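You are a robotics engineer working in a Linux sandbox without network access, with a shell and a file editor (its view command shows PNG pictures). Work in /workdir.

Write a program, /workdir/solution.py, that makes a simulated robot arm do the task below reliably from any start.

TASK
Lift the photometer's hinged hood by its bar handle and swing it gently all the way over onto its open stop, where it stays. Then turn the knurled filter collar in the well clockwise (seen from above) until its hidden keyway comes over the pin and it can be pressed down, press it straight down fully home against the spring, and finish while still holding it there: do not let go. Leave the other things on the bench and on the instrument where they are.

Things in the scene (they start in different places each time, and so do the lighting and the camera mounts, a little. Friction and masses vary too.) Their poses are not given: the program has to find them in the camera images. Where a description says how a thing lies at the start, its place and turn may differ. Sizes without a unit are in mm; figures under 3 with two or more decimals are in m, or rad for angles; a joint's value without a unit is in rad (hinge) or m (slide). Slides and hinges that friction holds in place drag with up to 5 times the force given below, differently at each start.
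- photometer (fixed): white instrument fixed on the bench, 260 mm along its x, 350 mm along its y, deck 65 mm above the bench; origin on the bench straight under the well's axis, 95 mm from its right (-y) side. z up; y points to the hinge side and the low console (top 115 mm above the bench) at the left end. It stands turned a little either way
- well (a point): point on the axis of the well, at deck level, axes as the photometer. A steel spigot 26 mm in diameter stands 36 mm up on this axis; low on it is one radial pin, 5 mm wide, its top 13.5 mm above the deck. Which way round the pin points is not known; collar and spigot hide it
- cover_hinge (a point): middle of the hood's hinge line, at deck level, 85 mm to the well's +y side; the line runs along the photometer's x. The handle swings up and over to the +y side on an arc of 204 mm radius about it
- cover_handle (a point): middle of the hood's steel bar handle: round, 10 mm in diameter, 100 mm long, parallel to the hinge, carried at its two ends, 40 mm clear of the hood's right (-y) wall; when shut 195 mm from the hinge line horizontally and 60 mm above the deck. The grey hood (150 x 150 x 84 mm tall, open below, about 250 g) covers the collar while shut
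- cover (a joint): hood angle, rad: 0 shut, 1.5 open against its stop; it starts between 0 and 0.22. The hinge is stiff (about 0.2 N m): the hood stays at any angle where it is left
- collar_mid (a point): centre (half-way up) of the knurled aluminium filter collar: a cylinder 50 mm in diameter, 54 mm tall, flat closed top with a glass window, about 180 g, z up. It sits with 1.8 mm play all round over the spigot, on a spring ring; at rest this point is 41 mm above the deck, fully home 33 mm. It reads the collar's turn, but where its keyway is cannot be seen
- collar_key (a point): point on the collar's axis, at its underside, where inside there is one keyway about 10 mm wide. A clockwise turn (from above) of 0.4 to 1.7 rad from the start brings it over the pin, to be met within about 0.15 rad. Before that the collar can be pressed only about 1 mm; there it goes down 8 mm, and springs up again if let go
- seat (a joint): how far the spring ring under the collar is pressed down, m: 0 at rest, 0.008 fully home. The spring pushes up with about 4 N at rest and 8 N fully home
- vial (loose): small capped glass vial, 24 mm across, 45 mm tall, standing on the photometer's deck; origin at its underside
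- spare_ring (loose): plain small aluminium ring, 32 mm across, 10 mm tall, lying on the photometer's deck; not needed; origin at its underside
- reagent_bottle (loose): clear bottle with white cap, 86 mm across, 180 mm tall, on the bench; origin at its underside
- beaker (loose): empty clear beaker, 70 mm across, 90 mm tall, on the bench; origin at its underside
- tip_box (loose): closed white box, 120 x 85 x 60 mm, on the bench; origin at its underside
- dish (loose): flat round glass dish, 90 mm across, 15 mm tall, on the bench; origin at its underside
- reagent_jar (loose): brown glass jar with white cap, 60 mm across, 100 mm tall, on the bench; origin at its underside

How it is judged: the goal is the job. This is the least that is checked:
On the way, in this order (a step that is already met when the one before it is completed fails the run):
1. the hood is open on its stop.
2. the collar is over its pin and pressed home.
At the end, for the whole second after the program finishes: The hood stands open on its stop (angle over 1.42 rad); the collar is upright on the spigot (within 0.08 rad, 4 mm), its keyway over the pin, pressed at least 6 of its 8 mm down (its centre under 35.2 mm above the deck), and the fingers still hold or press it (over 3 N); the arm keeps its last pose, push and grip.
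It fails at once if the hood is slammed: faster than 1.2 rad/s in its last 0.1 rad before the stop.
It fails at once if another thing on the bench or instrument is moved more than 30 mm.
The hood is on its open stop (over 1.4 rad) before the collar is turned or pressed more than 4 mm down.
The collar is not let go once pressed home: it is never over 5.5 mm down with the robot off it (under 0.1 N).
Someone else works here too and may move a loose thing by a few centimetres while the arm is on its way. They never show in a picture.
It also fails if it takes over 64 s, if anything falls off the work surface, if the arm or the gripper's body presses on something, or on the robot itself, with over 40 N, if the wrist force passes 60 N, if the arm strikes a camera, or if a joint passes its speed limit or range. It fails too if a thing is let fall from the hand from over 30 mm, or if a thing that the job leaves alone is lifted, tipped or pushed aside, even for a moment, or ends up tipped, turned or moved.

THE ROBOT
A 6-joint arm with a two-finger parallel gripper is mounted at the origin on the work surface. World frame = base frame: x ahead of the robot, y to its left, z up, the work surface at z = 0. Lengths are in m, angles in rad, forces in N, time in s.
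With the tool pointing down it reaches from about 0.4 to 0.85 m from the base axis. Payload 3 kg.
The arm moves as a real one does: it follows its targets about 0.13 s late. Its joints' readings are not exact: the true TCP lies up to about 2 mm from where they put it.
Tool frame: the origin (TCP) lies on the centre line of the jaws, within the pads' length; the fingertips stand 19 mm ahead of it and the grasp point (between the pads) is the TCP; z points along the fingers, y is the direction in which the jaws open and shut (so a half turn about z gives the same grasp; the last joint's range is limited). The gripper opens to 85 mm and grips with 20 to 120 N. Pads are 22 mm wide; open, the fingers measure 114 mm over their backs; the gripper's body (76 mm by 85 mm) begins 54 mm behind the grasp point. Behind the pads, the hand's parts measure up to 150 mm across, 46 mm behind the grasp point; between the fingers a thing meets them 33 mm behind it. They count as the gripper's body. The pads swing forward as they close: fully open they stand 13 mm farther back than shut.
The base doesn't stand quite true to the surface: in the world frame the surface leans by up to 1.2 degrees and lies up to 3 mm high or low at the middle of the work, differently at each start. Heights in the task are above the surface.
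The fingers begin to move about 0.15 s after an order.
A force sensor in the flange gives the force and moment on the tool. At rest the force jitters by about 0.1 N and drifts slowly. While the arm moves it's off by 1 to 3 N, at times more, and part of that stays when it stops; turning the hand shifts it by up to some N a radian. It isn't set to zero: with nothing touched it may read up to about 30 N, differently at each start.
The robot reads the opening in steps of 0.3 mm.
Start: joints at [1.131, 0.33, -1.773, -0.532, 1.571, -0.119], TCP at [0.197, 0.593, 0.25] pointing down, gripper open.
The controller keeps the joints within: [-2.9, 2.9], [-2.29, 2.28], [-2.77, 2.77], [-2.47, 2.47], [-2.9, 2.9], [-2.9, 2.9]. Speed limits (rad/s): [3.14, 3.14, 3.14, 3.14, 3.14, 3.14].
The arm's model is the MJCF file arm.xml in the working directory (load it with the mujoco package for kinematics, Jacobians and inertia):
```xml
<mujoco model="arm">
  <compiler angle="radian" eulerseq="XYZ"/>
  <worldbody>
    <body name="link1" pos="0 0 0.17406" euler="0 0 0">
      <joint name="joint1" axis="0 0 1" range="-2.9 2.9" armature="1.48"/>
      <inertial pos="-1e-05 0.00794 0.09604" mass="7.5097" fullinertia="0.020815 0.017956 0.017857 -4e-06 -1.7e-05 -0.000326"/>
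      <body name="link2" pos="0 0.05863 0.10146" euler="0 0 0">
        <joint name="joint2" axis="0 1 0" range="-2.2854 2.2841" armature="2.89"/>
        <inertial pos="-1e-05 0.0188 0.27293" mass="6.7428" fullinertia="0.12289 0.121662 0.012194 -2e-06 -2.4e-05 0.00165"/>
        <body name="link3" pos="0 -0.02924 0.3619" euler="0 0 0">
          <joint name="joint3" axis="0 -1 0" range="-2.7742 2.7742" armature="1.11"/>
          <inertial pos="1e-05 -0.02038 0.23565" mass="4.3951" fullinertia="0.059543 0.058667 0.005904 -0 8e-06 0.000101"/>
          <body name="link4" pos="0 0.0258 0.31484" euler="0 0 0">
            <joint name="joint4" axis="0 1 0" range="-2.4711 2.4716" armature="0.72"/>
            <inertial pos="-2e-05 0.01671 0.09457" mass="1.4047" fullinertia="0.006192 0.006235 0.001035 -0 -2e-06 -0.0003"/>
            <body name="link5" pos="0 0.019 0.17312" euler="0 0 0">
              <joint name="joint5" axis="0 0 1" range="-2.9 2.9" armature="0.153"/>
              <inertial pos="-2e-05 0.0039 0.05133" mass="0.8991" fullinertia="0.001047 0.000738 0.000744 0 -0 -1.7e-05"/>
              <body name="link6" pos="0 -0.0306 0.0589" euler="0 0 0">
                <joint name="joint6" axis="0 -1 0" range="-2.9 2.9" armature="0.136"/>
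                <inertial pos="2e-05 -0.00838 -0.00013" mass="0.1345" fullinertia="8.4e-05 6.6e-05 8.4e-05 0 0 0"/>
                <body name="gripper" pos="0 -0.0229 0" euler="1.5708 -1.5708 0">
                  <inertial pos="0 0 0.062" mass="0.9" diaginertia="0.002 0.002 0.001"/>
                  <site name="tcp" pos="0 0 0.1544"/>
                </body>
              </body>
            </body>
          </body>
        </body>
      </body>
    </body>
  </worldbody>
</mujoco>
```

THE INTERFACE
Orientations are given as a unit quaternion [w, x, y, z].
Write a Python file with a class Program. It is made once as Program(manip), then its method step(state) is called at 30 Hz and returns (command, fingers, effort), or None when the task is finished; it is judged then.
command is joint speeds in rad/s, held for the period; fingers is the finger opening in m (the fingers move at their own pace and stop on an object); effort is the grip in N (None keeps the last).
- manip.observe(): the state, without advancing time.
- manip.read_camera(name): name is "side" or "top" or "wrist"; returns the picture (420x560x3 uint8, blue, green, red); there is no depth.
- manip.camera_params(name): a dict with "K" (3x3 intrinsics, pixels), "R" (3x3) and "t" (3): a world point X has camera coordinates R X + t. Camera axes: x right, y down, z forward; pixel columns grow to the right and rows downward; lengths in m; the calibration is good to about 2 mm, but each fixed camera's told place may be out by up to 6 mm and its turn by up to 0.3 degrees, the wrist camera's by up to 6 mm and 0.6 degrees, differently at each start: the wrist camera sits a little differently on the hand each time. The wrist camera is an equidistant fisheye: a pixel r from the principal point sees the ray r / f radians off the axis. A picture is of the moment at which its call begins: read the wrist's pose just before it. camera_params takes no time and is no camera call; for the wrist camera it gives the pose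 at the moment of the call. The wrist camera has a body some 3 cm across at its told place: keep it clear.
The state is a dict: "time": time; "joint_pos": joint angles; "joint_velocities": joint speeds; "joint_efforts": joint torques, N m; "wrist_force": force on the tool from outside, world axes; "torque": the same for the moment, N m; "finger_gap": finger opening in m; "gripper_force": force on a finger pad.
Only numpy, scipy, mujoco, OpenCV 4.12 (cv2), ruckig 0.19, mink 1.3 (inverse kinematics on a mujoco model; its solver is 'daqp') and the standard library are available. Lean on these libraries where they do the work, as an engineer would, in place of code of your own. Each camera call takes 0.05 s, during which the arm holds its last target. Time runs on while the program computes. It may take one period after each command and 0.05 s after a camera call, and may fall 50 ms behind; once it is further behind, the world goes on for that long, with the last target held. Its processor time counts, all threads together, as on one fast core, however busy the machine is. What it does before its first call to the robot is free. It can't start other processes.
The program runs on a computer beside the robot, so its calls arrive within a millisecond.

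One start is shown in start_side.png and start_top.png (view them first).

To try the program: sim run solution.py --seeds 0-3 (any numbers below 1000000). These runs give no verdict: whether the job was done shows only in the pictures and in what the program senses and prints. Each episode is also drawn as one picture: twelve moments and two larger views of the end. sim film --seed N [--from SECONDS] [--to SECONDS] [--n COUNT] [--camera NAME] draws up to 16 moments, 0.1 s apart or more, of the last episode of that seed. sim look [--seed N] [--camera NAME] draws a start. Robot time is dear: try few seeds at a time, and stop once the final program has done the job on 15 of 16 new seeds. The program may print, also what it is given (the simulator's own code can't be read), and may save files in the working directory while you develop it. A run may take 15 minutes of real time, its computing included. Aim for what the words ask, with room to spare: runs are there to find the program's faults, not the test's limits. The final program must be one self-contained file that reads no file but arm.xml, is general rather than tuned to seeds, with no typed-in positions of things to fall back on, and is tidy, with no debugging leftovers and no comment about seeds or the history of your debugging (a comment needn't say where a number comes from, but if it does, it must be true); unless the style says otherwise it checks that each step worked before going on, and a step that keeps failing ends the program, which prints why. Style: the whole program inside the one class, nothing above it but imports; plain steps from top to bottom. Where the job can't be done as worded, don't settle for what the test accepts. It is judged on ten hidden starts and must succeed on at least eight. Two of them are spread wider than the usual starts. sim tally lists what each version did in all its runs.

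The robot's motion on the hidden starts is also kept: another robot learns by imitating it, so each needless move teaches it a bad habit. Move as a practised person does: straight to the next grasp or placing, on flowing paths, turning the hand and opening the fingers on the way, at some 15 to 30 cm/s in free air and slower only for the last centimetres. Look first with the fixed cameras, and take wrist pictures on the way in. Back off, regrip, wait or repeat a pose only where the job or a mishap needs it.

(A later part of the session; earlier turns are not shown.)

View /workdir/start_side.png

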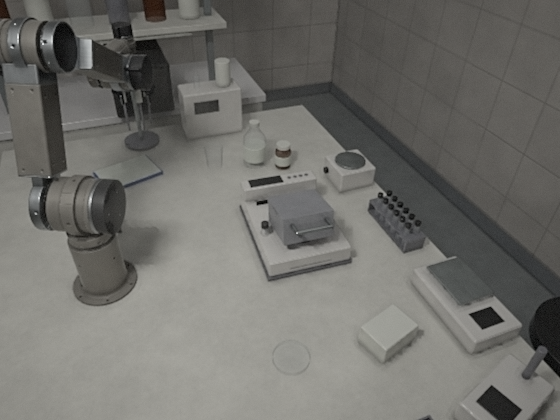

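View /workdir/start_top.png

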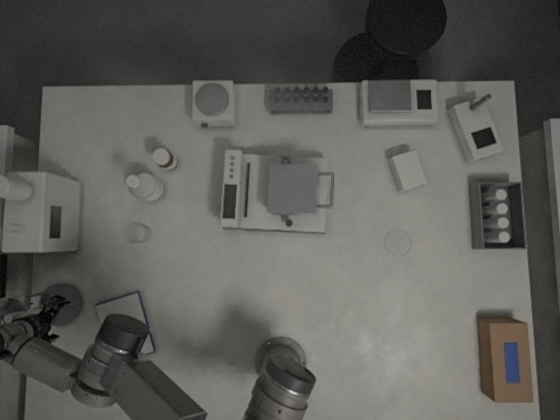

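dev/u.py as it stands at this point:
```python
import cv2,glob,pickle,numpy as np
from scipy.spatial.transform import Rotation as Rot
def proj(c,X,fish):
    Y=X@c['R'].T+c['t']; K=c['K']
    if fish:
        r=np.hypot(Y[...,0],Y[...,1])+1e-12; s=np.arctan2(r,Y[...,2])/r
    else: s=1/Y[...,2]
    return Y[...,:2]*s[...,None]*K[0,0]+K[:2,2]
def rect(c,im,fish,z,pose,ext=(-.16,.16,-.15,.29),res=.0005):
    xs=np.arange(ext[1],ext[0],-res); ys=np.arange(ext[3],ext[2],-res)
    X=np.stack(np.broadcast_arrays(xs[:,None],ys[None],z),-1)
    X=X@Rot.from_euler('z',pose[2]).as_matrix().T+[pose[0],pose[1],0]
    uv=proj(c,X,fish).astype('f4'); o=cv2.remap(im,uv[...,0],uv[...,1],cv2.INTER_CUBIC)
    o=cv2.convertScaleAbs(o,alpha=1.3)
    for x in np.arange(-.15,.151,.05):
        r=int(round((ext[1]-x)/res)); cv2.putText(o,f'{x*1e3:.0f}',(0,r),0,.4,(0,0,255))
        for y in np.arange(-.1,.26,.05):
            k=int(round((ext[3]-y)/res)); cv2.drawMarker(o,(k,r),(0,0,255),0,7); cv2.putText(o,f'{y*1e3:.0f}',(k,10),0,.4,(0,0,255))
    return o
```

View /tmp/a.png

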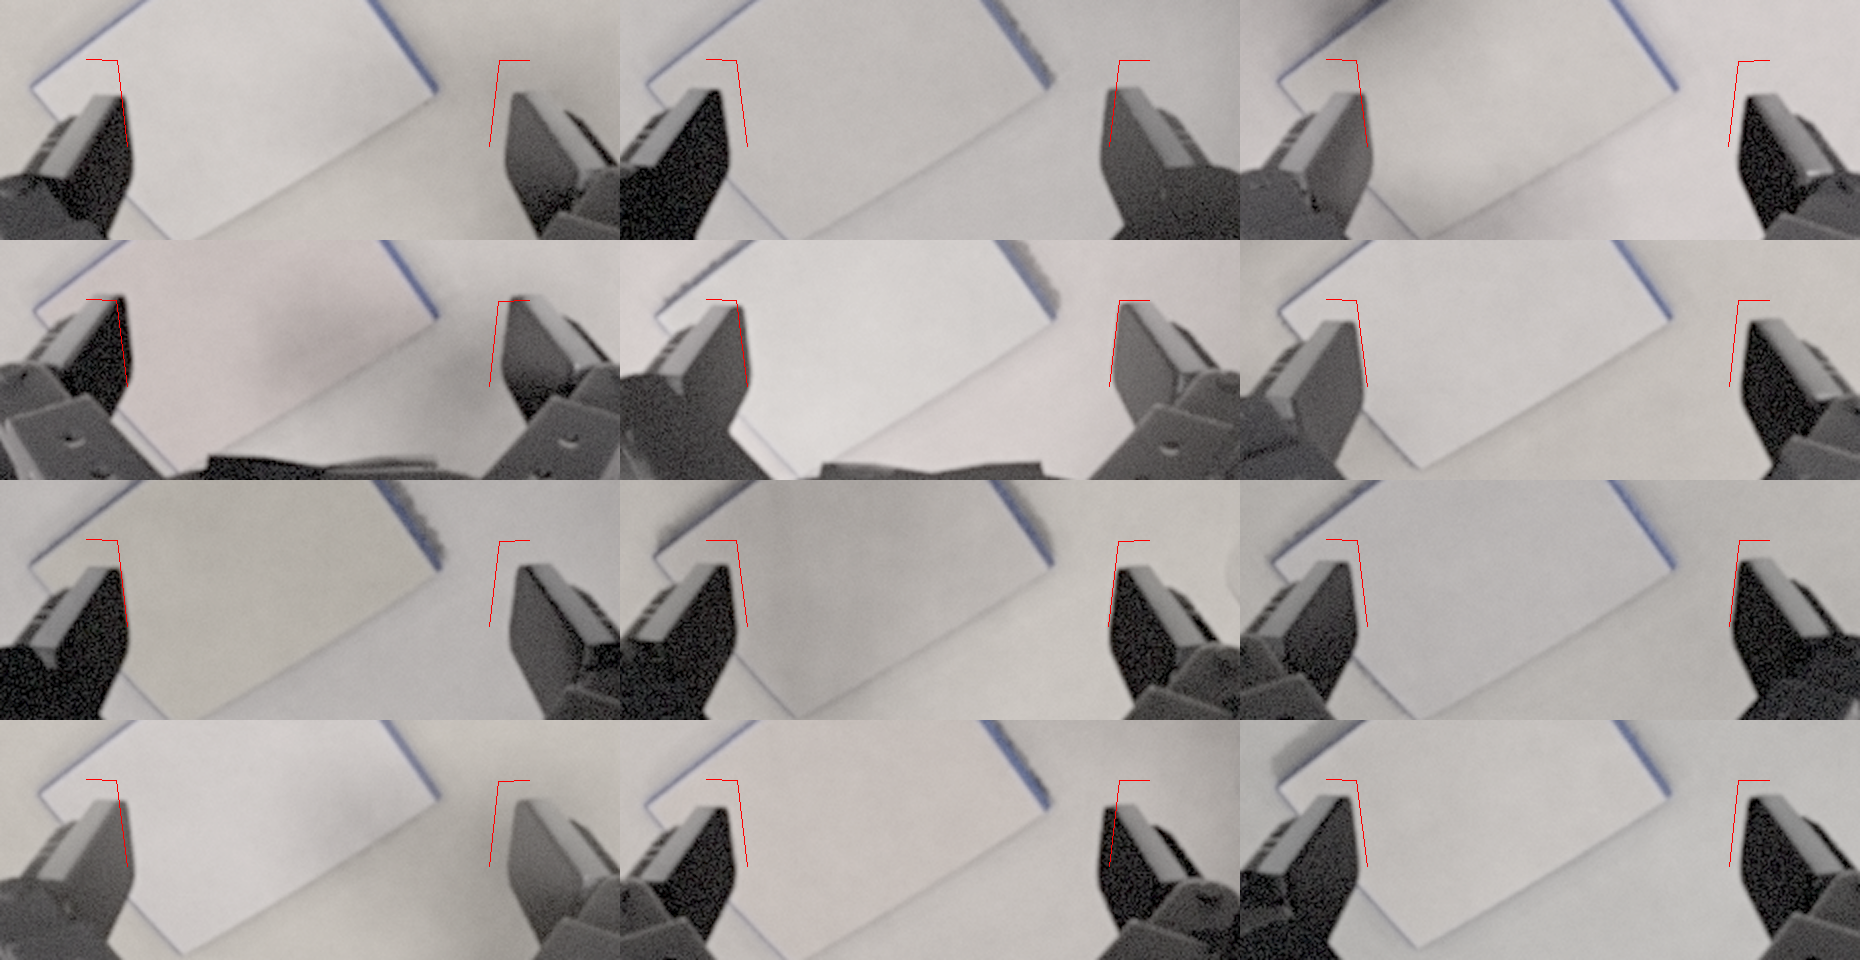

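```bash
cd /workdir/dev; python -c "
from u import *
import mujoco
np.set_printoptions(precision=2,suppress=True,linewidth=200)
M=mujoco.MjModel.from_xml_path('../arm.xml');D=mujoco.MjData(M)
def fk(q):
    D.qpos[:]=q; mujoco.mj_kinematics(M,D); return D.site_xpos[0].copy(),D.site_xmat[0].reshape(3,3).copy()
log,pics=pickle.load(open(sorted(glob.glob('../data/survey_*'))[-1],'rb'))
A=np.vstack([np.c_[fk(s['joint_pos'])[1],np.eye(3)] for s,q,v in log]); b=np.concatenate([s['wrist_force'] for s,q,v in log])
x=np.linalg.lstsq(A,b,rcond=None)[0]; r=(b-A@x).reshape(-1,3); print(x,r.std(0))
for i in list(range(0,28,4))+list(range(28,40))+list(range(40,len(log),5)):
    s,q,v=log[i]; print(i,round(s['time'],3),s['wrist_force'],r[i],s['torque'],(fk(q)[0]-fk(s['joint_pos'])[0])*1e3, s['joint_velocities'][0].round(3),v[0].round(3),s['finger_gap'])
for f in sorted(glob.glob('../data/cap_*')): print(pickle.load(open(f,'rb'))['st']['wrist_force'],end='')
"
```

```text
[ 2.58 -1.99 -6.12  1.59 -8.03 -7.14] [0.72 0.79 0.72]
0 0.0 [ 0.71 -5.13 -1.11] [ 0.2  -0.19 -0.09] [-0.32 -0.09  0.21] [0. 0. 0.] 0.0 -0.001 0.085504
4 0.233 [ 0.79 -5.13 -1.07] [ 0.28 -0.18 -0.05] [-0.32 -0.09  0.21] [ 1.07 -0.47  0.18] 0.0 -0.053 0.085504
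8 0.367 [-0.04 -4.79 -0.64] [-0.56  0.16  0.38] [-0.27 -0.04  0.21] [ 7.47 -3.67  0.89] -0.039 -0.163 0.084836
12 0.5 [ 0.04 -4.22 -2.49] [-0.53  0.72 -1.48] [-0.28 -0.13  0.22] [14.96 -9.01  0.54] -0.171 -0.306 0.084836
16 0.633 [ 0.51 -4.75 -1.23] [-0.17  0.18 -0.22] [-0.3  -0.09  0.2 ] [ 22.71 -15.52  -0.31] -0.31 -0.456 0.084836
20 0.767 [ 0.51 -4.77 -2.03] [-0.38  0.1  -1.03] [-0.28 -0.06  0.24] [ 30.86 -22.19   1.37] -0.446 -0.595 0.084836
24 0.9 [ 1.85 -4.67 -2.08] [ 0.67  0.15 -1.07] [-0.34 -0.16  0.24] [ 36.65 -30.43   2.2 ] -0.581 -0.707 0.084836
28 1.033 [-0.52 -3.42 -0.6 ] [-2.07  1.37  0.4 ] [-0.28 -0.16  0.2 ] [ 38.88 -38.59   2.75] -0.694 -0.781 0.084836
29 1.067 [-1.14 -4.16 -0.08] [-2.79  0.64  0.93] [-0.32 -0.15  0.22] [ 38.81 -40.47   2.81] -0.717 -0.792 0.084836
30 1.1 [ 0.23 -5.28  1.81] [-1.52 -0.48  2.81] [-0.34 -0.13  0.24] [ 38.54 -42.28   2.83] -0.738 -0.801 0.084836
31 1.133 [ 1.31 -4.09  0.57] [-0.54  0.72  1.57] [-0.34 -0.22  0.21] [ 37.99 -43.9    2.91] -0.755 -0.807 0.084836
32 1.167 [ 1.78 -4.37  0.6 ] [-0.18  0.45  1.61] [-0.32 -0.23  0.18] [ 37.24 -45.39   2.91] -0.77 -0.81 0.084836
33 1.2 [ 1.02 -2.83 -0.24] [-1.05  2.01  0.76] [-0.3  -0.23  0.18] [ 36.29 -46.72   2.9 ] -0.783 -0.81 0.084836
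34 1.283 [ 3.28 -6.37 -1.28] [ 0.96 -1.49 -0.28] [-0.47 -0.29  0.2 ] [ 22.16 -32.6    0.93] -0.553 -0.807 0.084836
35 1.317 [ 2.43 -2.64 -0.44] [0.04 2.26 0.56] [-0.3  -0.18  0.17] [ 24.48 -37.34   1.32] -0.53 -0.801 0.084836
36 1.35 [ 0.57 -3.78 -2.27] [-1.9   1.14 -1.27] [-0.25 -0.1   0.16] [ 26.37 -41.75   1.75] -0.587 -0.792 0.084836
37 1.383 [ 2.88 -5.43 -1.26] [ 0.33 -0.49 -0.26] [-0.28 -0.15  0.16] [ 27.09 -44.94   2.02] -0.655 -0.781 0.084836
38 1.417 [ 2.96 -6.47 -1.64] [ 0.31 -1.49 -0.64] [-0.31 -0.17  0.15] [ 26.9  -47.05   2.16] -0.704 -0.766 0.084836
39 1.45 [ 4.62 -5.76 -1.47] [ 1.87 -0.75 -0.47] [-0.31 -0.23  0.16] [ 26.05 -48.29   2.2 ] -0.735 -0.749 0.084836
40 1.483 [ 3.   -5.29 -2.06] [ 0.16 -0.24 -1.06] [-0.33 -0.17  0.16] [ 24.77 -48.85   2.11] -0.75 -0.729 0.084836
45 1.65 [ 3.91 -4.22 -1.87] [ 0.61  1.07 -0.87] [-0.43 -0.27  0.13] [ 16.24 -45.41   1.26] -0.704 -0.595 0.084836
50 1.817 [ 3.97 -7.39 -1.17] [ 0.3  -1.83 -0.17] [-0.44 -0.29  0.08] [  8.54 -35.95   0.21] -0.569 -0.419 0.084836
55 1.983 [ 3.86 -7.08 -0.02] [-0.06 -1.28  0.98] [-0.46 -0.28  0.04] [  3.19 -23.56  -0.91] -0.392 -0.232 0.084836
60 2.15 [ 3.91 -6.42 -0.27] [-0.16 -0.47  0.73] [-0.48 -0.28  0.02] [  0.42 -11.47  -1.52] -0.21 -0.076 0.084836
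65 2.317 [ 4.22 -6.66 -0.79] [ 0.08 -0.64  0.22] [-0.39 -0.29 -0.01] [-0.36 -2.77 -1.12] -0.065 -0.001 0.084836
70 2.483 [ 4.17 -6.34 -0.76] [ 0.01 -0.3   0.25] [-0.41 -0.28  0.  ] [-0.4  -0.24 -0.82] -0.007 0.0 0.084836
75 2.65 [ 3.93 -6.55 -0.42] [-0.23 -0.51  0.59] [-0.42 -0.26  0.02] [-0.27 -0.04 -0.63] -0.001 0.0 0.084836
80 2.867 [ 3.81 -6.38 -0.67] [-0.36 -0.34  0.35] [-0.42 -0.24  0.01] [-0.17 -0.26 -0.58] -0.001 -0.034 0.084836
85 3.033 [ 4.43 -5.99 -0.78] [0.25 0.06 0.24] [-0.38 -0.27  0.03] [ 1.18 -7.35 -1.15] -0.069 -0.22 0.07515
90 3.2 [ 5.19 -6.13  0.18] [ 0.98 -0.09  1.22] [-0.38 -0.3  -0.  ] [  3.6  -20.    -1.26] -0.256 -0.415 0.06012
95 3.367 [ 4.44 -4.73 -0.12] [0.23 1.31 0.91] [-0.36 -0.28  0.02] [  2.44 -30.09  -2.6 ] -0.426 -0.504 0.06012
100 3.583 [ 4.31 -6.41 -1.29] [ 0.1  -0.37 -0.26] [-0.4  -0.3   0.03] [ -0.08 -28.31  -2.46] -0.402 -0.443 0.06012
105 3.75 [ 4.07 -7.81 -1.25] [-0.14 -1.76 -0.22] [-0.47 -0.2   0.04] [ -1.56 -23.78  -1.94] -0.403 -0.263 0.06012
110 3.917 [ 4.34 -7.27 -2.64] [ 0.14 -1.22 -1.61] [-0.5 -0.3  0. ] [ -0.81 -11.27  -0.62] -0.229 -0.062 0.06012
115 4.083 [ 4.76 -6.42 -1.02] [ 0.57 -0.38 -0.  ] [-0.44 -0.29  0.  ] [-0.01 -1.77 -0.2 ] -0.054 0.0 0.06012
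120 4.25 [ 4.02 -6.21 -1.1 ] [-0.16 -0.17 -0.08] [-0.45 -0.26  0.03] [ 0.03 -0.07 -0.28] -0.003 0.0 0.06012
125 4.417 [ 4.2  -6.33 -0.8 ] [ 0.03 -0.29  0.22] [-0.44 -0.27  0.03] [-0.06  0.04 -0.34] -0.0 0.0 0.06012
130 4.633 [ 4.47 -6.29 -0.92] [ 0.31 -0.25  0.1 ] [-0.4  -0.26 -0.  ] [-0.01 -0.48 -0.96] -0.009 -0.07 0.06012
135 4.8 [ 4.45 -6.03 -0.66] [0.29 0.06 0.34] [-0.41 -0.35  0.  ] [ 0.75 -3.99 -4.97] -0.102 -0.239 0.040414
140 4.967 [ 3.38 -4.66 -1.18] [-0.91  1.69 -0.2 ] [-0.36 -0.29  0.01] [ 2.08 -9.72 -7.98] -0.267 -0.41 0.04008
145 5.133 [ 5.47 -6.52  0.08] [0.99 0.35 1.02] [-0.47 -0.28  0.01] [  2.04 -14.73  -9.18] -0.424 -0.519 0.04008
150 5.35 [ 4.67 -6.65 -1.75] [ 0.02  1.18 -0.83] [-0.61 -0.29  0.01] [  1.78 -13.36  -5.73] -0.345 -0.529 0.04008
155 5.517 [ 4.03 -7.93 -0.81] [-0.62  0.67  0.13] [-0.66 -0.26 -0.01] [  1.65 -17.74  -4.81] -0.488 -0.439 0.04008
160 5.683 [  4.89 -10.05  -0.91] [ 0.38 -0.6   0.1 ] [-0.73 -0.24 -0.05] [  1.42 -14.75  -2.63] -0.41 -0.275 0.04008
165 5.85 [  5.28 -10.83   0.59] [ 0.97 -0.77  1.69] [-0.78 -0.17 -0.04] [ 1.06 -8.36 -1.5 ] -0.25 -0.099 0.04008
170 6.017 [ 3.86 -9.63 -1.65] [-0.33  0.73 -0.51] [-0.76 -0.13 -0.01] [ 0.51 -1.93 -1.04] -0.082 -0.001 0.04008
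175 6.183 [  4.06 -10.5   -1.38] [-0.1  -0.07 -0.22] [-0.81 -0.15 -0.01] [ 0.05  0.03 -0.7 ] -0.006 0.0 0.04008
180 6.35 [  4.23 -10.3   -1.47] [ 0.06  0.14 -0.3 ] [-0.82 -0.14 -0.02] [-0.12  0.08 -0.52] -0.0 0.0 0.04008
185 6.567 [ 4.2  -9.78 -1.36] [ 0.03  0.67 -0.19] [-0.79 -0.14 -0.04] [-0.16  0.14 -0.45] 0.001 0.011 0.04008
190 6.733 [  4.05 -10.11  -1.34] [-0.12  0.33 -0.17] [-0.8  -0.14 -0.03] [ 0.18  1.82 -0.5 ] 0.0 0.079 0.029058
195 6.9 [  3.52 -10.34  -2.46] [-0.77  0.14 -1.22] [-0.82 -0.11 -0.01] [ 1.48  7.17 -0.16] 0.08 0.18 0.02004
200 7.067 [  3.75 -11.13  -1.66] [-0.8  -0.72 -0.33] [-0.82 -0.15 -0.05] [ 0.82 12.24  0.78] 0.193 0.282 0.02004
205 7.233 [  4.6  -10.72  -1.21] [-0.33 -0.38  0.3 ] [-0.78 -0.2  -0.13] [ 1.62 15.21  2.08] 0.293 0.363 0.02004
210 7.4 [  5.2  -13.02  -1.27] [-0.06 -2.73  0.43] [-0.84 -0.23 -0.18] [ 2.25 17.06  3.76] 0.368 0.407 0.02004
215 7.617 [  4.87 -12.07  -2.49] [-0.53 -1.71 -0.65] [-0.85 -0.28 -0.28] [ 1.36 14.    4.59] 0.272 0.407 0.02004
220 7.783 [  4.8  -10.8   -1.46] [-0.47 -0.32  0.34] [-0.82 -0.24 -0.3 ] [ 1.98 16.47  7.26] 0.379 0.363 0.02004
225 7.95 [ 5.11 -9.58 -2.22] [ 0.2   1.02 -0.61] [-0.72 -0.27 -0.34] [ 1.2  14.85  7.84] 0.348 0.282 0.02004
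230 8.117 [  4.3  -11.38  -2.  ] [-0.11 -0.72 -0.62] [-0.73 -0.18 -0.36] [ 0.12 11.83  6.95] 0.266 0.18 0.02004
235 8.283 [  3.9  -10.29  -1.94] [-0.07  0.39 -0.75] [-0.71 -0.18 -0.43] [-0.89  8.26  4.93] 0.166 0.079 0.02004
240 8.45 [ 3.94 -9.59 -1.56] [ 0.23  1.07 -0.48] [-0.65 -0.18 -0.41] [-1.6   5.1   2.81] 0.07 0.011 0.02004
245 8.617 [ 3.54 -9.71 -1.17] [-0.06  0.93 -0.13] [-0.66 -0.18 -0.43] [-1.32  2.73  1.05] 0.034 0.0 0.02004
250 8.783 [  3.58 -10.53  -0.86] [-0.    0.09  0.17] [-0.67 -0.15 -0.43] [-0.67  1.09  0.08] 0.015 0.0 0.02004
255 8.95 [  3.18 -10.56  -0.97] [-0.4   0.06  0.05] [-0.66 -0.17 -0.43] [-0.35  0.33 -0.29] 0.005 0.0 0.02004
260 9.167 [  3.51 -10.27  -0.58] [-0.07  0.34  0.44] [-0.66 -0.18 -0.44] [-0.69  0.34 -0.38] 0.002 0.008 0.018704
265 9.333 [  4.34 -10.24  -0.1 ] [0.72 0.33 0.92] [-0.66 -0.22 -0.45] [-2.64  1.42 -0.32] 0.012 0.025 0.0
270 9.5 [  4.14 -11.09  -1.38] [ 0.36 -0.65 -0.36] [-0.68 -0.23 -0.43] [-5.65  2.99 -0.32] 0.027 0.043 0.0
275 9.667 [  4.69 -10.74  -0.56] [ 0.63 -0.58  0.46] [-0.68 -0.22 -0.41] [-8.82  4.53 -0.49] 0.046 0.06 0.0
280 9.833 [  3.81 -10.1    0.52] [-0.58 -0.41  1.54] [-0.63 -0.26 -0.37] [-11.4    5.58  -0.88] 0.061 0.071 0.0
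285 10.0 [ 4.25 -9.09 -0.28] [-0.44 -0.06  0.74] [-0.61 -0.31 -0.31] [-12.89   5.98  -1.46] 0.071 0.074 0.0
290 10.217 [ 6.08 -8.28 -1.36] [ 1.24 -0.06 -0.35] [-0.57 -0.35 -0.25] [-12.17   5.27  -1.97] 0.064 0.069 0.0
295 10.383 [ 4.13 -8.14 -1.61] [-0.67 -0.64 -0.59] [-0.52 -0.31 -0.17] [-11.61   4.75  -2.34] 0.067 0.057 0.0
300 10.55 [ 4.35 -7.19 -1.  ] [-0.28 -0.33  0.01] [-0.51 -0.31 -0.09] [-9.17  3.55 -2.26] 0.054 0.04 0.0
305 10.717 [ 5.09 -7.13 -1.43] [ 0.67 -0.71 -0.42] [-0.51 -0.33 -0.05] [-5.97  2.2  -1.8 ] 0.037 0.021 0.0
310 10.883 [ 4.04 -7.36 -0.87] [-0.22 -1.19  0.15] [-0.45 -0.29 -0.  ] [-2.84  1.01 -1.21] 0.019 0.006 0.0
315 11.05 [ 4.87 -6.47 -0.54] [ 0.68 -0.41  0.47] [-0.43 -0.32  0.  ] [-0.75  0.2  -0.72] 0.005 0.0 0.0
320 11.217 [ 4.83 -6.72 -1.39] [ 0.67 -0.67 -0.37] [-0.45 -0.32 -0.01] [-0.26  0.04 -0.53] 0.001 0.0 0.0
325 11.383 [ 4.96 -6.49 -1.45] [ 0.79 -0.45 -0.44] [-0.46 -0.34 -0.  ] [-0.21  0.04 -0.46] 0.001 0.0 0.0
[ 2.7   4.46 -7.42][ 0.46 -4.77 -1.93][-0.21 -1.39 -6.5 ][ 0.71 -5.13 -1.11][-6.03 -0.82 -1.64][2.26 0.34 0.89][-2.02  6.16  0.63][-0.27 -0.24  4.06][ 1.34 -4.28  0.39][-2.27 -1.48 -2.87][1.85 8.03 4.68][ 2.63  5.85 -1.53][-3.64  2.52 -3.04][-1.75 10.19  2.77][ 3.05  2.04 -0.98][-0.65 -1.    1.61][ 5.77  0.65 -2.46][ 2.92 -0.38  2.88][-2.57 -4.    0.29][-2.26 -5.44  5.69][ 5.16 -1.42  0.64][-3.51  2.54 -0.45][-1.78 -4.87 -8.86][-6.04  3.46 -0.62]
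```

```bash
cd /workdir; cat > solution.py <<'E'
import cv2
import mink
import mujoco
import numpy as np
import ruckig
from scipy.interpolate import BPoly
from scipy.spatial.transform import Rotation


class Program:
    """Open the photometer's hood, turn the collar onto its pin and hold it pressed home.

    run() lists the steps. Each is a generator that yields one command per control period.
    Unless said otherwise, points are in the photometer's frame, in m.
    """

    class Failure(Exception):
        """A step did not work; the message says why."""

    DT = 1 / 30
    DECK = 0.065
    HINGE = np.array([0, 0.085, DECK])
    HANDLE = np.array([0, -0.195, 0.060])       # from the hinge, hood shut
    HOOD_STOP = 1.5
    HAND_LEAN = 1.0                             # hand's lean from the hood's up direction
    COLLAR_TOP = DECK + 0.068
    COLLAR_GRASP = DECK + 0.052
    COLLAR_YAW = -0.45                          # keeps knuckles and camera off the open hood
    DOWN = np.diag([1.0, -1.0, -1.0])           # hand down, jaws along y, camera on the +x side

    # The estimate: photometer pose, hood angle, collar play, each camera's shift and turn.
    PLACE, TURN, HOOD, PLAY = slice(0, 3), slice(3, 6), 6, slice(7, 9)
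    MOUNT = {"top": slice(9, 15), "side": slice(15, 21), "wrist": slice(21, 27)}
    SPREAD = np.array([0.006, 0.006, 0.003, 0.01, 0.01, 0.03, 0.03, 0.001, 0.001]
                      + 2 * (3 * [0.003] + 3 * [0.003]) + 3 * [0.003] + 3 * [0.005])

    def __init__(self, manip):
        self.manip = manip
        model = mujoco.MjModel.from_xml_path("arm.xml")
        self.target = mink.Configuration(model)
        self.sensed = mink.Configuration(model)
        self.ik_task = mink.FrameTask("tcp", "site", position_cost=1.0, orientation_cost=0.3)
        self.ik_limits = [mink.ConfigurationLimit(model, min_distance_from_limits=0.02)]
        self.edges = self.model_edges()
        self.opening, self.effort = 0.085, 20.0
        self.free_air = []
        self.steps = self.run()

    def step(self, state):
        self.state = state
        self.sensed.update(state["joint_pos"])
        try:
            return next(self.steps, None)
        except self.Failure as failure:
            print(f"Stopped: {failure}")
            return None

    # ------------------------------------------------------------------ the job

    def run(self):
        self.target.update(self.state["joint_pos"])
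        self.find_photometer()
        yield from self.reach_handle()

    # ------------------------------------------------------------------ seeing

    def model_edges(self):
        """The visible edges, cut into short pieces, by the part that carries them."""
        edges = {part: [] for part in ("body", "hood", "handle", "collar", "fingers")}
        ex, ey, ez = np.eye(3)

        def line(part, a, b, darker=(0, 0, 0), bulge=0.0):
            """darker points to the edge's dark side, if known; bulge is a rod's signed radius."""
            ends = np.linspace(a, b, 1 + max(1, round(np.linalg.norm(np.subtract(b, a)) / 0.025)))
            edges[part] += [np.r_[p, q, darker, bulge] for p, q in zip(ends, ends[1:])]

        def outline(part, corners, dark_inside):
            corners = np.array(corners)
            for a, b in zip(corners, np.roll(corners, 1, axis=0)):
                line(part, a, b, dark_inside * (corners.mean(axis=0) - (a + b) / 2))

        def rectangle(x0, x1, y0, y1, z):
            return [(x0, y0, z), (x1, y0, z), (x1, y1, z), (x0, y1, z)]

        def circle(x, y, z, radius, count):
            angles = np.arange(count) * 2 * np.pi / count
            radius /= np.cos(np.pi / count) ** (2 / 3)
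            return [(x + radius * np.cos(a), y + radius * np.sin(a), z) for a in angles]

        outline("body", rectangle(-0.100, 0.010, 0.201, 0.239, 0.116), True)        # display
        outline("body", rectangle(-0.125, 0.125, 0.195, 0.245, 0.115), False)       # console
        outline("body", rectangle(-0.090, 0.090, 0.165, 0.175, 0.070), True)        # hood's stop
        outline("body", rectangle(-0.130, 0.130, -0.100, 0.250, 0.0), True)         # plinth
        for x in (0.035, 0.055, 0.075, 0.095):                                      # buttons
            outline("body", circle(x, 0.220, 0.117, 0.006, 6), True)
        roof = rectangle(-0.075, 0.075, -0.070, 0.080, self.DECK + 0.086)
        outline("hood", roof, False)
        for corner in roof:
            line("hood", corner, corner - 0.084 * ez)
        bar = self.HINGE + self.HANDLE
        for bulge in (-0.005, 0.005):
            line("handle", bar - 0.044 * ex, bar + 0.044 * ex, bulge=bulge)
        outline("collar", circle(0, 0, self.COLLAR_TOP, 0.025, 20), False)
        for side in (-1, 1):                                                        # tool frame
            tip = np.array([0.008, side * 0.0427, 0.006])
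            line("fingers", tip - 0.002 * ex, tip - 0.008 * ex, side * ey)
            line("fingers", tip - 0.008 * ex, tip - 0.014 * ex, side * ey)
            line("fingers", tip + side * 0.001 * ey, tip + side * 0.005 * ey, -ex)
        return {part: np.array(rows) for part, rows in edges.items()}

    def picture(self, name, parts):
        """Take a picture in which the given parts are to be looked for."""
        self.sensed.update(self.manip.observe()["joint_pos"])
        camera = self.manip.camera_params(name)
        grey = cv2.cvtColor(self.manip.read_camera(name), cv2.COLOR_BGR2GRAY).astype(np.float32)
        return dict(camera, name=name, parts=parts, tool=self.tool_pose(self.sensed),
                    grey=cv2.GaussianBlur(grey, (0, 0), 0.7))

    @staticmethod
    def tool_pose(configuration):
        site = configuration.data.site("tcp")
        return site.xpos.copy(), site.xmat.reshape(3, 3).copy()

    @staticmethod
    def turn(*rotation_vector):
        return cv2.Rodrigues(np.array(rotation_vector, float))[0]

    def part_pose(self, x, part):
        """World place and turn of a part's coordinates for the estimate x."""
        place, turn = x[self.PLACE], self.turn(*x[self.TURN])
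        if part in ("hood", "handle"):
            swung = turn @ self.turn(-x[self.HOOD], 0, 0)
            return place + (turn - swung) @ self.HINGE, swung
        if part == "collar":
            return place + turn[:, :2] @ x[self.PLAY], turn
        return place, turn

    def project(self, x, view, part, points):
        """Pixels at which a view shows points of a part."""
        place, turn = view["tool"] if part == "fingers" else self.part_pose(x, part)
        mount = x[self.MOUNT[view["name"]]]
        seen = (points @ turn.T + place) @ view["R"].T + view["t"]
        seen = seen @ self.turn(*mount[3:]).T + mount[:3]
        if view["name"] == "wrist":
            off_axis = np.hypot(seen[..., :1], seen[..., 1:2]) + 1e-12
            scale = np.arctan2(off_axis, seen[..., 2:]) / off_axis
        else:
            scale = 1 / seen[..., 2:]
        return seen[..., :2] * scale * np.diag(view["K"])[:2] + view["K"][:2, 2]

    def hidden(self, x, view, part, points):
        """Which points of a part lie behind the base, the console or the hood."""
        place, turn = self.part_pose(x, part)
        hidden = np.zeros(len(points), bool)
        for owner, low, high in (("body", (-0.124, -0.094, 0.001), (0.124, 0.244, 0.064)),
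                                 ("body", (-0.124, 0.196, 0.001), (0.124, 0.244, 0.114)),
                                 ("hood", (-0.074, -0.069, 0.068), (0.074, 0.079, 0.150))):
            origin, axes = self.part_pose(x, owner)
            start = (points @ turn.T + place - origin) @ axes
            ray = (-view["R"].T @ view["t"] - origin) @ axes - start
            cuts = (np.array([low, high])[:, None] - start) / (ray + 1e-12)
            hidden |= cuts.max(axis=0).min(axis=1) > np.maximum(cuts.min(axis=0).max(axis=1), 0)
        return hidden

    def match_edges(self, x, view, part, reach):
        """Search across each predicted edge piece, about reach pixels far, for an image edge.

        Returns the pieces' middles, their image normals, where along those the edges were
        found, and the number of pieces that should have shown.
        """
        rows = self.edges[part]
        a, b, darker, bulge = rows[:, :3], rows[:, 3:6], rows[:, 6:9], rows[:, 9:]
        place, turn = self.part_pose(x, part)
        sideways = np.cross(b - a, (-view["R"].T @ view["t"] - place) @ turn - a)
        a, b = (end + bulge * sideways / np.linalg.norm(sideways, axis=1)[:, None] for end in (a, b))
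        middle = (a + b) / 2
        along = self.project(x, view, part, np.linspace(a, b, 7, axis=1)[:, 1:-1])
        centre, tangent = along[:, 2], along[:, -1] - along[:, 0]
        length = np.linalg.norm(tangent, axis=1)
        normal = tangent[:, ::-1] * [-1, 1] / length[:, None]
        shown = (length > 2) & np.all((centre > 8) & (centre < np.array(view["grey"].shape[::-1]) - 8), axis=1)
        if part != "fingers":
            shown &= ~self.hidden(x, view, part, middle)
            if view["name"] == "wrist":         # the hand fills the lower part of the picture
                shown &= centre[:, 1] < np.where(abs(centre[:, 0] - 280) < 150, 228, 265)

        offsets = np.arange(-2 * reach - 1, 2 * reach + 1.1, 0.5)
        grid = along[:, :, None] + offsets[:, None] * normal[:, None, None]
        profile = cv2.remap(view["grey"], grid.reshape(len(rows), -1, 2).astype(np.float32), None,
                            cv2.INTER_LINEAR, borderMode=cv2.BORDER_REPLICATE)
        slope = np.gradient(profile.reshape(grid.shape[:3]).mean(axis=1), 0.5, axis=1)
        to_dark = np.sign(np.sum((self.project(x, view, part, middle + 0.001 * darker) - centre) * normal, axis=1))
        slope = np.where(darker.any(axis=1)[:, None], -to_dark[:, None] * slope, abs(slope))
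        before, here, after = slope[:, :-2], slope[:, 1:-1], slope[:, 2:]
        merit = np.sqrt(np.maximum(here, 0)) * np.exp(-0.5 * (offsets[1:-1] / reach) ** 2)
        merit *= (here > before) & (here >= after) & (here > 2.5)
        best = np.arange(len(rows)), merit.argmax(axis=1)
        found = shown & (merit[best] > 0)
        before, here, after = before[best][found], here[best][found], after[best][found]
        offset = offsets[1:-1][best[1][found]] + 0.25 * (after - before) / (2 * here - before - after)
        normal = normal[found]
        return middle[found], normal, np.sum(centre[found] * normal, axis=1) + offset, shown.sum()

    def fit(self, prior, covariance, views, reaches):
        """Robust iterated Kalman update of the estimate from the edges in some pictures.

        Returns the estimate, its covariance and, by part, the share of edges that agree.
        """
        x, prior_information = prior.copy(), np.linalg.inv(covariance)
        for reach in reaches:
            blocks = []
            for view in views:
                for part in view["parts"]:
                    points, normal, found, expected = self.match_edges(x, view, part, reach)
                    predicted = np.sum(self.project(x, view, part, points) * normal, axis=1)
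                    jacobian = np.zeros((len(points), len(x)))
                    for i in np.r_[0:9, self.MOUNT[view["name"]]]:
                        moved = self.project(x + 1e-5 * (np.arange(len(x)) == i), view, part, points)
                        jacobian[:, i] = (np.sum(moved * normal, axis=1) - predicted) / 1e-5
                    noise = 1.0 if view["name"] == "wrist" else 0.5
                    blocks.append((part, expected, jacobian / noise, (found - predicted) / noise))
            jacobian, error = np.vstack([b[2] for b in blocks]), np.hstack([b[3] for b in blocks])
            change = np.zeros(len(x))
            for tolerance in np.geomspace(max(reach, 1), 1, 6):
                weighted = jacobian.T / (1 + ((error - jacobian @ change) / tolerance) ** 2)
                information = prior_information + weighted @ jacobian
                change = np.linalg.solve(information, weighted @ error + prior_information @ (prior - x))
            x += change
        agreement = {}
        for name in {b[0] for b in blocks}:
            counts = [(np.sum(abs(e - j @ change) < 1.5), n) for part, n, j, e in blocks if part == name]
            agreement[name] = sum(c[0] for c in counts) / max(sum(c[1] for c in counts), 1)
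        return x, np.linalg.inv(information), agreement

    def console_guesses(self, view):
        """Likely (x, y, yaw) of the photometer, from its display, buttons and stop seen from above."""
        cell, half = 0.004, 40
        xs, ys = np.arange(0.15, 1.05, cell), np.arange(-0.45, 0.75, cell)
        plane = np.stack(np.broadcast_arrays(xs[:, None], ys, 0.105), axis=-1)
        pixels = self.project(np.zeros(len(self.SPREAD)), view, "body", plane).astype(np.float32)
        plan = np.log(cv2.remap(view["grey"], pixels, None, cv2.INTER_LINEAR) + 20)
        u, v = np.mgrid[-half:half + 1, -half // 2 - 5:half // 2 + 6] * cell
        anchor, guesses = 0.195, []
        for yaw in np.arange(-0.6, 0.61, 0.06):
            x, y = u * np.cos(yaw) + v * np.sin(yaw), v * np.cos(yaw) - u * np.sin(yaw) + anchor
            display = (abs(x + 0.045) < 0.055) & (abs(y - 0.22) < 0.019)
            console = (abs(x) < 0.122) & (abs(y - 0.22) < 0.027) & ~display
            stop = (abs(x) < 0.088) & (abs(y - 0.168) < 0.006)
            deck = (abs(x) < 0.088) & (abs(abs(y - 0.168) - 0.017) < 0.005)
            template = sum(mask * weight / mask.sum()
                           for mask, weight in ((console, 1), (display, -1), (deck, 1), (stop, -1)))
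            score = cv2.filter2D(plan, -1, template.astype(np.float32))
            _, best, _, (j, i) = cv2.minMaxLoc(score)
            guesses.append((best, xs[i] + anchor * np.sin(yaw), ys[j] - anchor * np.cos(yaw), yaw))
        return [guess[1:] for guess in sorted(guesses, reverse=True)]

    def find_photometer(self):
        """Locate photometer and hood with the fixed cameras, and the wrist camera by the fingertips."""
        views = [self.picture(name, ("body", "hood")) for name in ("top", "side")]
        for east, north, yaw in self.console_guesses(views[0])[:6]:
            fits = []
            for hood in (0.03, 0.11, 0.19):
                x = np.zeros(len(self.SPREAD))
                x[[0, 1, 5, self.HOOD]] = east, north, yaw, hood
                fits.append(self.fit(x, np.diag(self.SPREAD ** 2), views, (4, 2, 1.5, 1)))
            self.x, self.covariance, agreement = max(fits, key=lambda fit: sum(fit[2].values()))
            if min(agreement.values()) > 0.45:
                break
        else:
            raise self.Failure("the photometer was not found in the fixed cameras' pictures")
        self.look(("fingers",), (12, 8, 4, 2))

    def look(self, parts, reaches):
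        """Refine the estimate with a wrist picture; says whether the parts were seen."""
        x, covariance, agreement = self.fit(self.x, self.covariance, [self.picture("wrist", parts)], reaches)
        seen = np.mean(list(agreement.values())) > 0.4
        if seen:
            self.x, self.covariance = x, covariance + np.diag((0.05 * self.SPREAD) ** 2)
        return seen
E
cat > dev/off.py <<'E'
import sys,os,time; os.chdir('/workdir'); sys.path[:0]=['/workdir','/workdir/dev']
from u import *
from solution import Program
np.set_printoptions(precision=2,suppress=True,linewidth=220)
class Mock:
    def __init__(s,d): s.d=d
    def observe(s): return s.d['st']
    def camera_params(s,n): return s.d[n][0]
    def read_camera(s,n): return s.d[n][1]
class P(Program):
    def fit(s,*a):
        r=super().fit(*a); s.fits.append((a[2],r)); return r
def draw(p,x,view,sc=3,size=(200,160)):
    c=p.project(x,view,'body',np.array([0,.06,.07])) if view['name']!='wrist' else np.array([280,170])
    o=(c-np.array(size)/2).astype(int).clip(0)
    im=cv2.warpAffine(view['grey'],np.array([[sc,0,-o[0]*sc],[0,sc,-o[1]*sc]],float),(size[0]*sc,size[1]*sc),flags=cv2.INTER_CUBIC)
    im=cv2.cvtColor((im*1.2).clip(0,255).astype('u1'),8)
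    for part in view['parts']:
        pts,n,f,e=p.match_edges(x,view,part,1.5)
        if not len(pts): continue
        uv=p.project(x,view,part,pts); d=f-(uv*n).sum(1)
        for u,nn,dd in zip(uv,n,d):
            t=nn[::-1]*[-1,1]*2
            cv2.line(im,((u-t-o)*sc*16).astype(int),((u+t-o)*sc*16).astype(int),(0,255,0) if abs(dd)<.75*(1+(view['name']=='wrist')) else (0,0,255),1,16,4)
    return im
if __name__=='__main__':
    ims=[]
    for k,f in enumerate(sorted(glob.glob('data/cap_*'))):
        p=P(Mock(pickle.load(open(f,'rb')))); p.fits=[]; t=time.process_time()
        try: p.find_photometer()
        except Exception as e: print(repr(e))
        print(k,'%.2f'%(time.process_time()-t),len(p.fits),p.x[:3]*1e3,p.x[3:7]*100,p.x[21:]*1e3,[ (np.array([r[2]['body'],r[2]['hood'],r[0][6]])) for v,r in p.fits[:3]],p.fits[-1][1][2])
        ims+=[draw(p,p.x,v) for v in p.fits[0][0]]
    cv2.imwrite('/tmp/a.png',np.vstack([np.hstack(ims[i:i+3]) for i in range(0,9,3)]))
E
python dev/off.py
```

View /tmp/a.png

```text
0 0.63 4 [450.03 -11.1   -0.65] [ -0.32   2.87 -24.37  10.27] [ 2.35  4.   -3.07 -1.8   0.65 -2.29] [array([0.7 , 0.96, 0.1 ]), array([0.71, 0.96, 0.1 ]), array([0.71, 0.96, 0.11])] {'fingers': np.float64(1.0)}
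1 0.63 4 [602.15 -31.52  -6.24] [-0.24  1.83 22.13 12.87] [-3.02  2.99 -2.65 -1.37 -1.7  -1.88] [array([0.84, 0.86, 0.13]), array([0.83, 0.86, 0.13]), array([0.83, 0.86, 0.14])] {'fingers': np.float64(1.0)}
2 0.56 4 [ 459.11 -178.86   -1.66] [ -0.2    0.27 -20.56  16.82] [ 1.74  4.37 -0.64 -1.74  1.02  1.3 ] [array([0.8 , 0.49, 0.02]), array([0.84, 0.88, 0.17]), array([0.83, 0.88, 0.17])] {'fingers': np.float64(1.0)}
3 0.53 4 [447.89 121.61  -2.53] [  0.75   1.01 -10.73   9.  ] [ 2.12 -3.87 -1.09  1.43  0.97  0.35] [array([0.72, 0.93, 0.08]), array([0.72, 0.91, 0.09]), array([0.75, 0.91, 0.09])] {'fingers': np.float64(1.0)}
4 0.57 4 [ 633.   -150.04   -4.77] [ -1.1    1.72 -20.96  13.11] [ 0.73 -1.65  1.55  0.76  0.02 -2.38] [array([0.78, 0.72, 0.13]), array([0.78, 0.72, 0.14]), array([0.78, 0.72, 0.14])] {'fingers': np.float64(1.0)}
5 0.55 4 [ 593.46 -121.9    -5.29] [-0.81 -1.17  3.74 16.29] [ 1.    0.99 -4.79 -0.78  0.18 -1.55] [array([0.88, 0.84, 0.16]), array([0.84, 0.86, 0.17]), array([0.84, 0.86, 0.17])] {'fingers': np.float64(1.0)}
6 0.55 4 [482.15  -7.82   0.02] [-1.14  2.03 -6.46  4.79] [ 2.36  1.97 -6.14 -1.26  0.73 -2.01] [array([0.75, 0.81, 0.05]), array([0.74, 0.81, 0.05]), array([0.74, 0.81, 0.06])] {'fingers': np.float64(1.0)}
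7 0.56 4 [511.39  -3.91  -4.41] [-1.2   2.06 14.11 18.77] [-1.    2.24 -3.35 -1.15 -0.17  1.83] [array([0.72, 0.37, 0.09]), array([0.72, 0.77, 0.18]), array([0.74, 0.77, 0.19])] {'fingers': np.float64(1.0)}
8 0.55 4 [558.58  36.37   0.14] [  0.06   0.09 -13.76   4.45] [-0.75  1.16 -3.68 -0.76 -0.67 -1.9 ] [array([0.75, 0.91, 0.04]), array([0.75, 0.93, 0.04]), array([0.75, 0.93, 0.05])] {'fingers': np.float64(1.0)}
9 0.55 4 [ 597.05 -134.26   -5.74] [-0.24  0.75 13.62  7.86] [ 2.95  1.03 -3.34 -0.68  1.25 -0.5 ] [array([0.77, 0.79, 0.07]), array([0.77, 0.81, 0.08]), array([0.77, 0.81, 0.08])] {'fingers': np.float64(1.0)}
10 0.64 4 [544.81 -65.69  -2.52] [ -0.26   2.4  -17.54  16.68] [-2.74  3.    0.78 -1.1  -1.49 -1.66] [array([0.8 , 0.77, 0.17]), array([0.8 , 0.79, 0.17]), array([0.81, 0.77, 0.17])] {'fingers': np.float64(1.0)}
11 0.60 4 [567.51  60.06  -1.08] [ -1.27  -0.13 -15.73   9.38] [ 0.42 -0.17 -6.32 -0.45  0.13 -0.12] [array([0.72, 0.91, 0.09]), array([0.74, 0.89, 0.1 ]), array([0.74, 0.89, 0.1 ])] {'fingers': np.float64(1.0)}
12 0.60 4 [ 554.06 -147.36   -5.16] [ -0.76   0.62 -23.09  -0.43] [ 2.39  4.42  0.52 -1.68  1.09  0.1 ] [array([ 0.77,  0.79, -0.  ]), array([0.75, 0.79, 0.  ]), array([0.79, 0.56, 0.11])] {'fingers': np.float64(1.0)}
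13 0.57 4 [517.18  37.21   0.51] [ -0.49   1.77 -12.13  13.19] [ 3.69  1.41 -4.52 -0.92  1.78  0.71] [array([0.76, 0.75, 0.12]), array([0.77, 0.74, 0.13]), array([0.77, 0.75, 0.13])] {'fingers': np.float64(1.0)}
14 0.57 4 [611.78 -18.23  -5.02] [-0.04  0.14 18.31  4.04] [ 2.09  3.14 -2.48 -1.43  0.75 -1.16] [array([0.66, 0.96, 0.03]), array([0.67, 0.95, 0.03]), array([0.67, 0.96, 0.04])] {'fingers': np.float64(1.0)}
15 0.65 4 [515.78 104.26  -1.32] [  0.31   2.44 -22.8    7.19] [-4.22  0.72 -5.69 -0.75 -2.07 -0.48] [array([0.69, 0.79, 0.07]), array([0.69, 0.82, 0.07]), array([0.7 , 0.81, 0.08])] {'fingers': np.float64(1.0)}
16 0.58 4 [525.65 -82.28  -3.41] [-0.35  0.35 -6.89 12.11] [-0.13 -1.62 -6.52  0.09  0.1   1.4 ] [array([0.8 , 0.91, 0.12]), array([0.8 , 0.91, 0.13]), array([0.8 , 0.91, 0.13])] {'fingers': np.float64(1.0)}
17 0.59 4 [ 519.2  -161.91   -3.94] [-0.55  0.92 -7.62  7.2 ] [-0.1   4.29 -4.22 -2.02 -0.07  0.04] [array([0.76, 0.82, 0.07]), array([0.76, 0.84, 0.07]), array([0.74, 0.84, 0.08])] {'fingers': np.float64(1.0)}
18 0.59 4 [ 423.33 -112.15   -4.76] [ -0.39   0.96 -20.75   1.32] [ 1.59  4.83 -5.21 -2.29  0.92  1.14] [array([0.68, 0.88, 0.01]), array([0.69, 0.89, 0.01]), array([0.65, 0.56, 0.11])] {'fingers': np.float64(1.0)}
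19 0.65 4 [438.84 -58.84  -4.49] [  0.01   1.53 -21.14   0.33] [-1.94  1.98 -2.04 -0.94 -0.54  2.11] [array([0.61, 0.91, 0.  ]), array([0.61, 0.89, 0.01]), array([0.57, 0.61, 0.08])] {'fingers': np.float64(1.0)}
20 0.51 4 [ 640.83 -100.5    -4.24] [-1.68 -0.38  1.3  10.1 ] [ 1.02  1.04 -4.5  -0.77  0.19 -1.63] [array([0.77, 0.68, 0.1 ]), array([0.78, 0.68, 0.1 ]), array([0.79, 0.67, 0.1 ])] {'fingers': np.float64(1.0)}
21 0.61 4 [ 603.42 -133.28   -4.46] [  0.04   2.04 -20.62   1.03] [ 1.05 -0.69 -4.3  -0.08  0.41 -0.28] [array([0.76, 0.91, 0.01]), array([0.8 , 0.89, 0.01]), array([0.79, 0.44, 0.12])] {'fingers': np.float64(1.0)}
22 0.51 4 [ 528.23 -167.59   -5.13] [ 0.12  1.71  7.6  14.78] [ 1.53  2.12 -0.23 -0.84  0.4  -1.72] [array([0.74, 0.93, 0.14]), array([0.75, 0.93, 0.15]), array([0.69, 0.93, 0.15])] {'fingers': np.float64(1.0)}
23 0.55 4 [ 529.35 -108.68   -1.92] [ -0.78   0.91 -19.62  13.65] [ 1.45  3.1  -6.37 -1.73  0.77  0.76] [array([0.77, 0.93, 0.13]), array([0.77, 0.93, 0.13]), array([0.78, 0.93, 0.14])] {'fingers': np.float64(1.0)}
```

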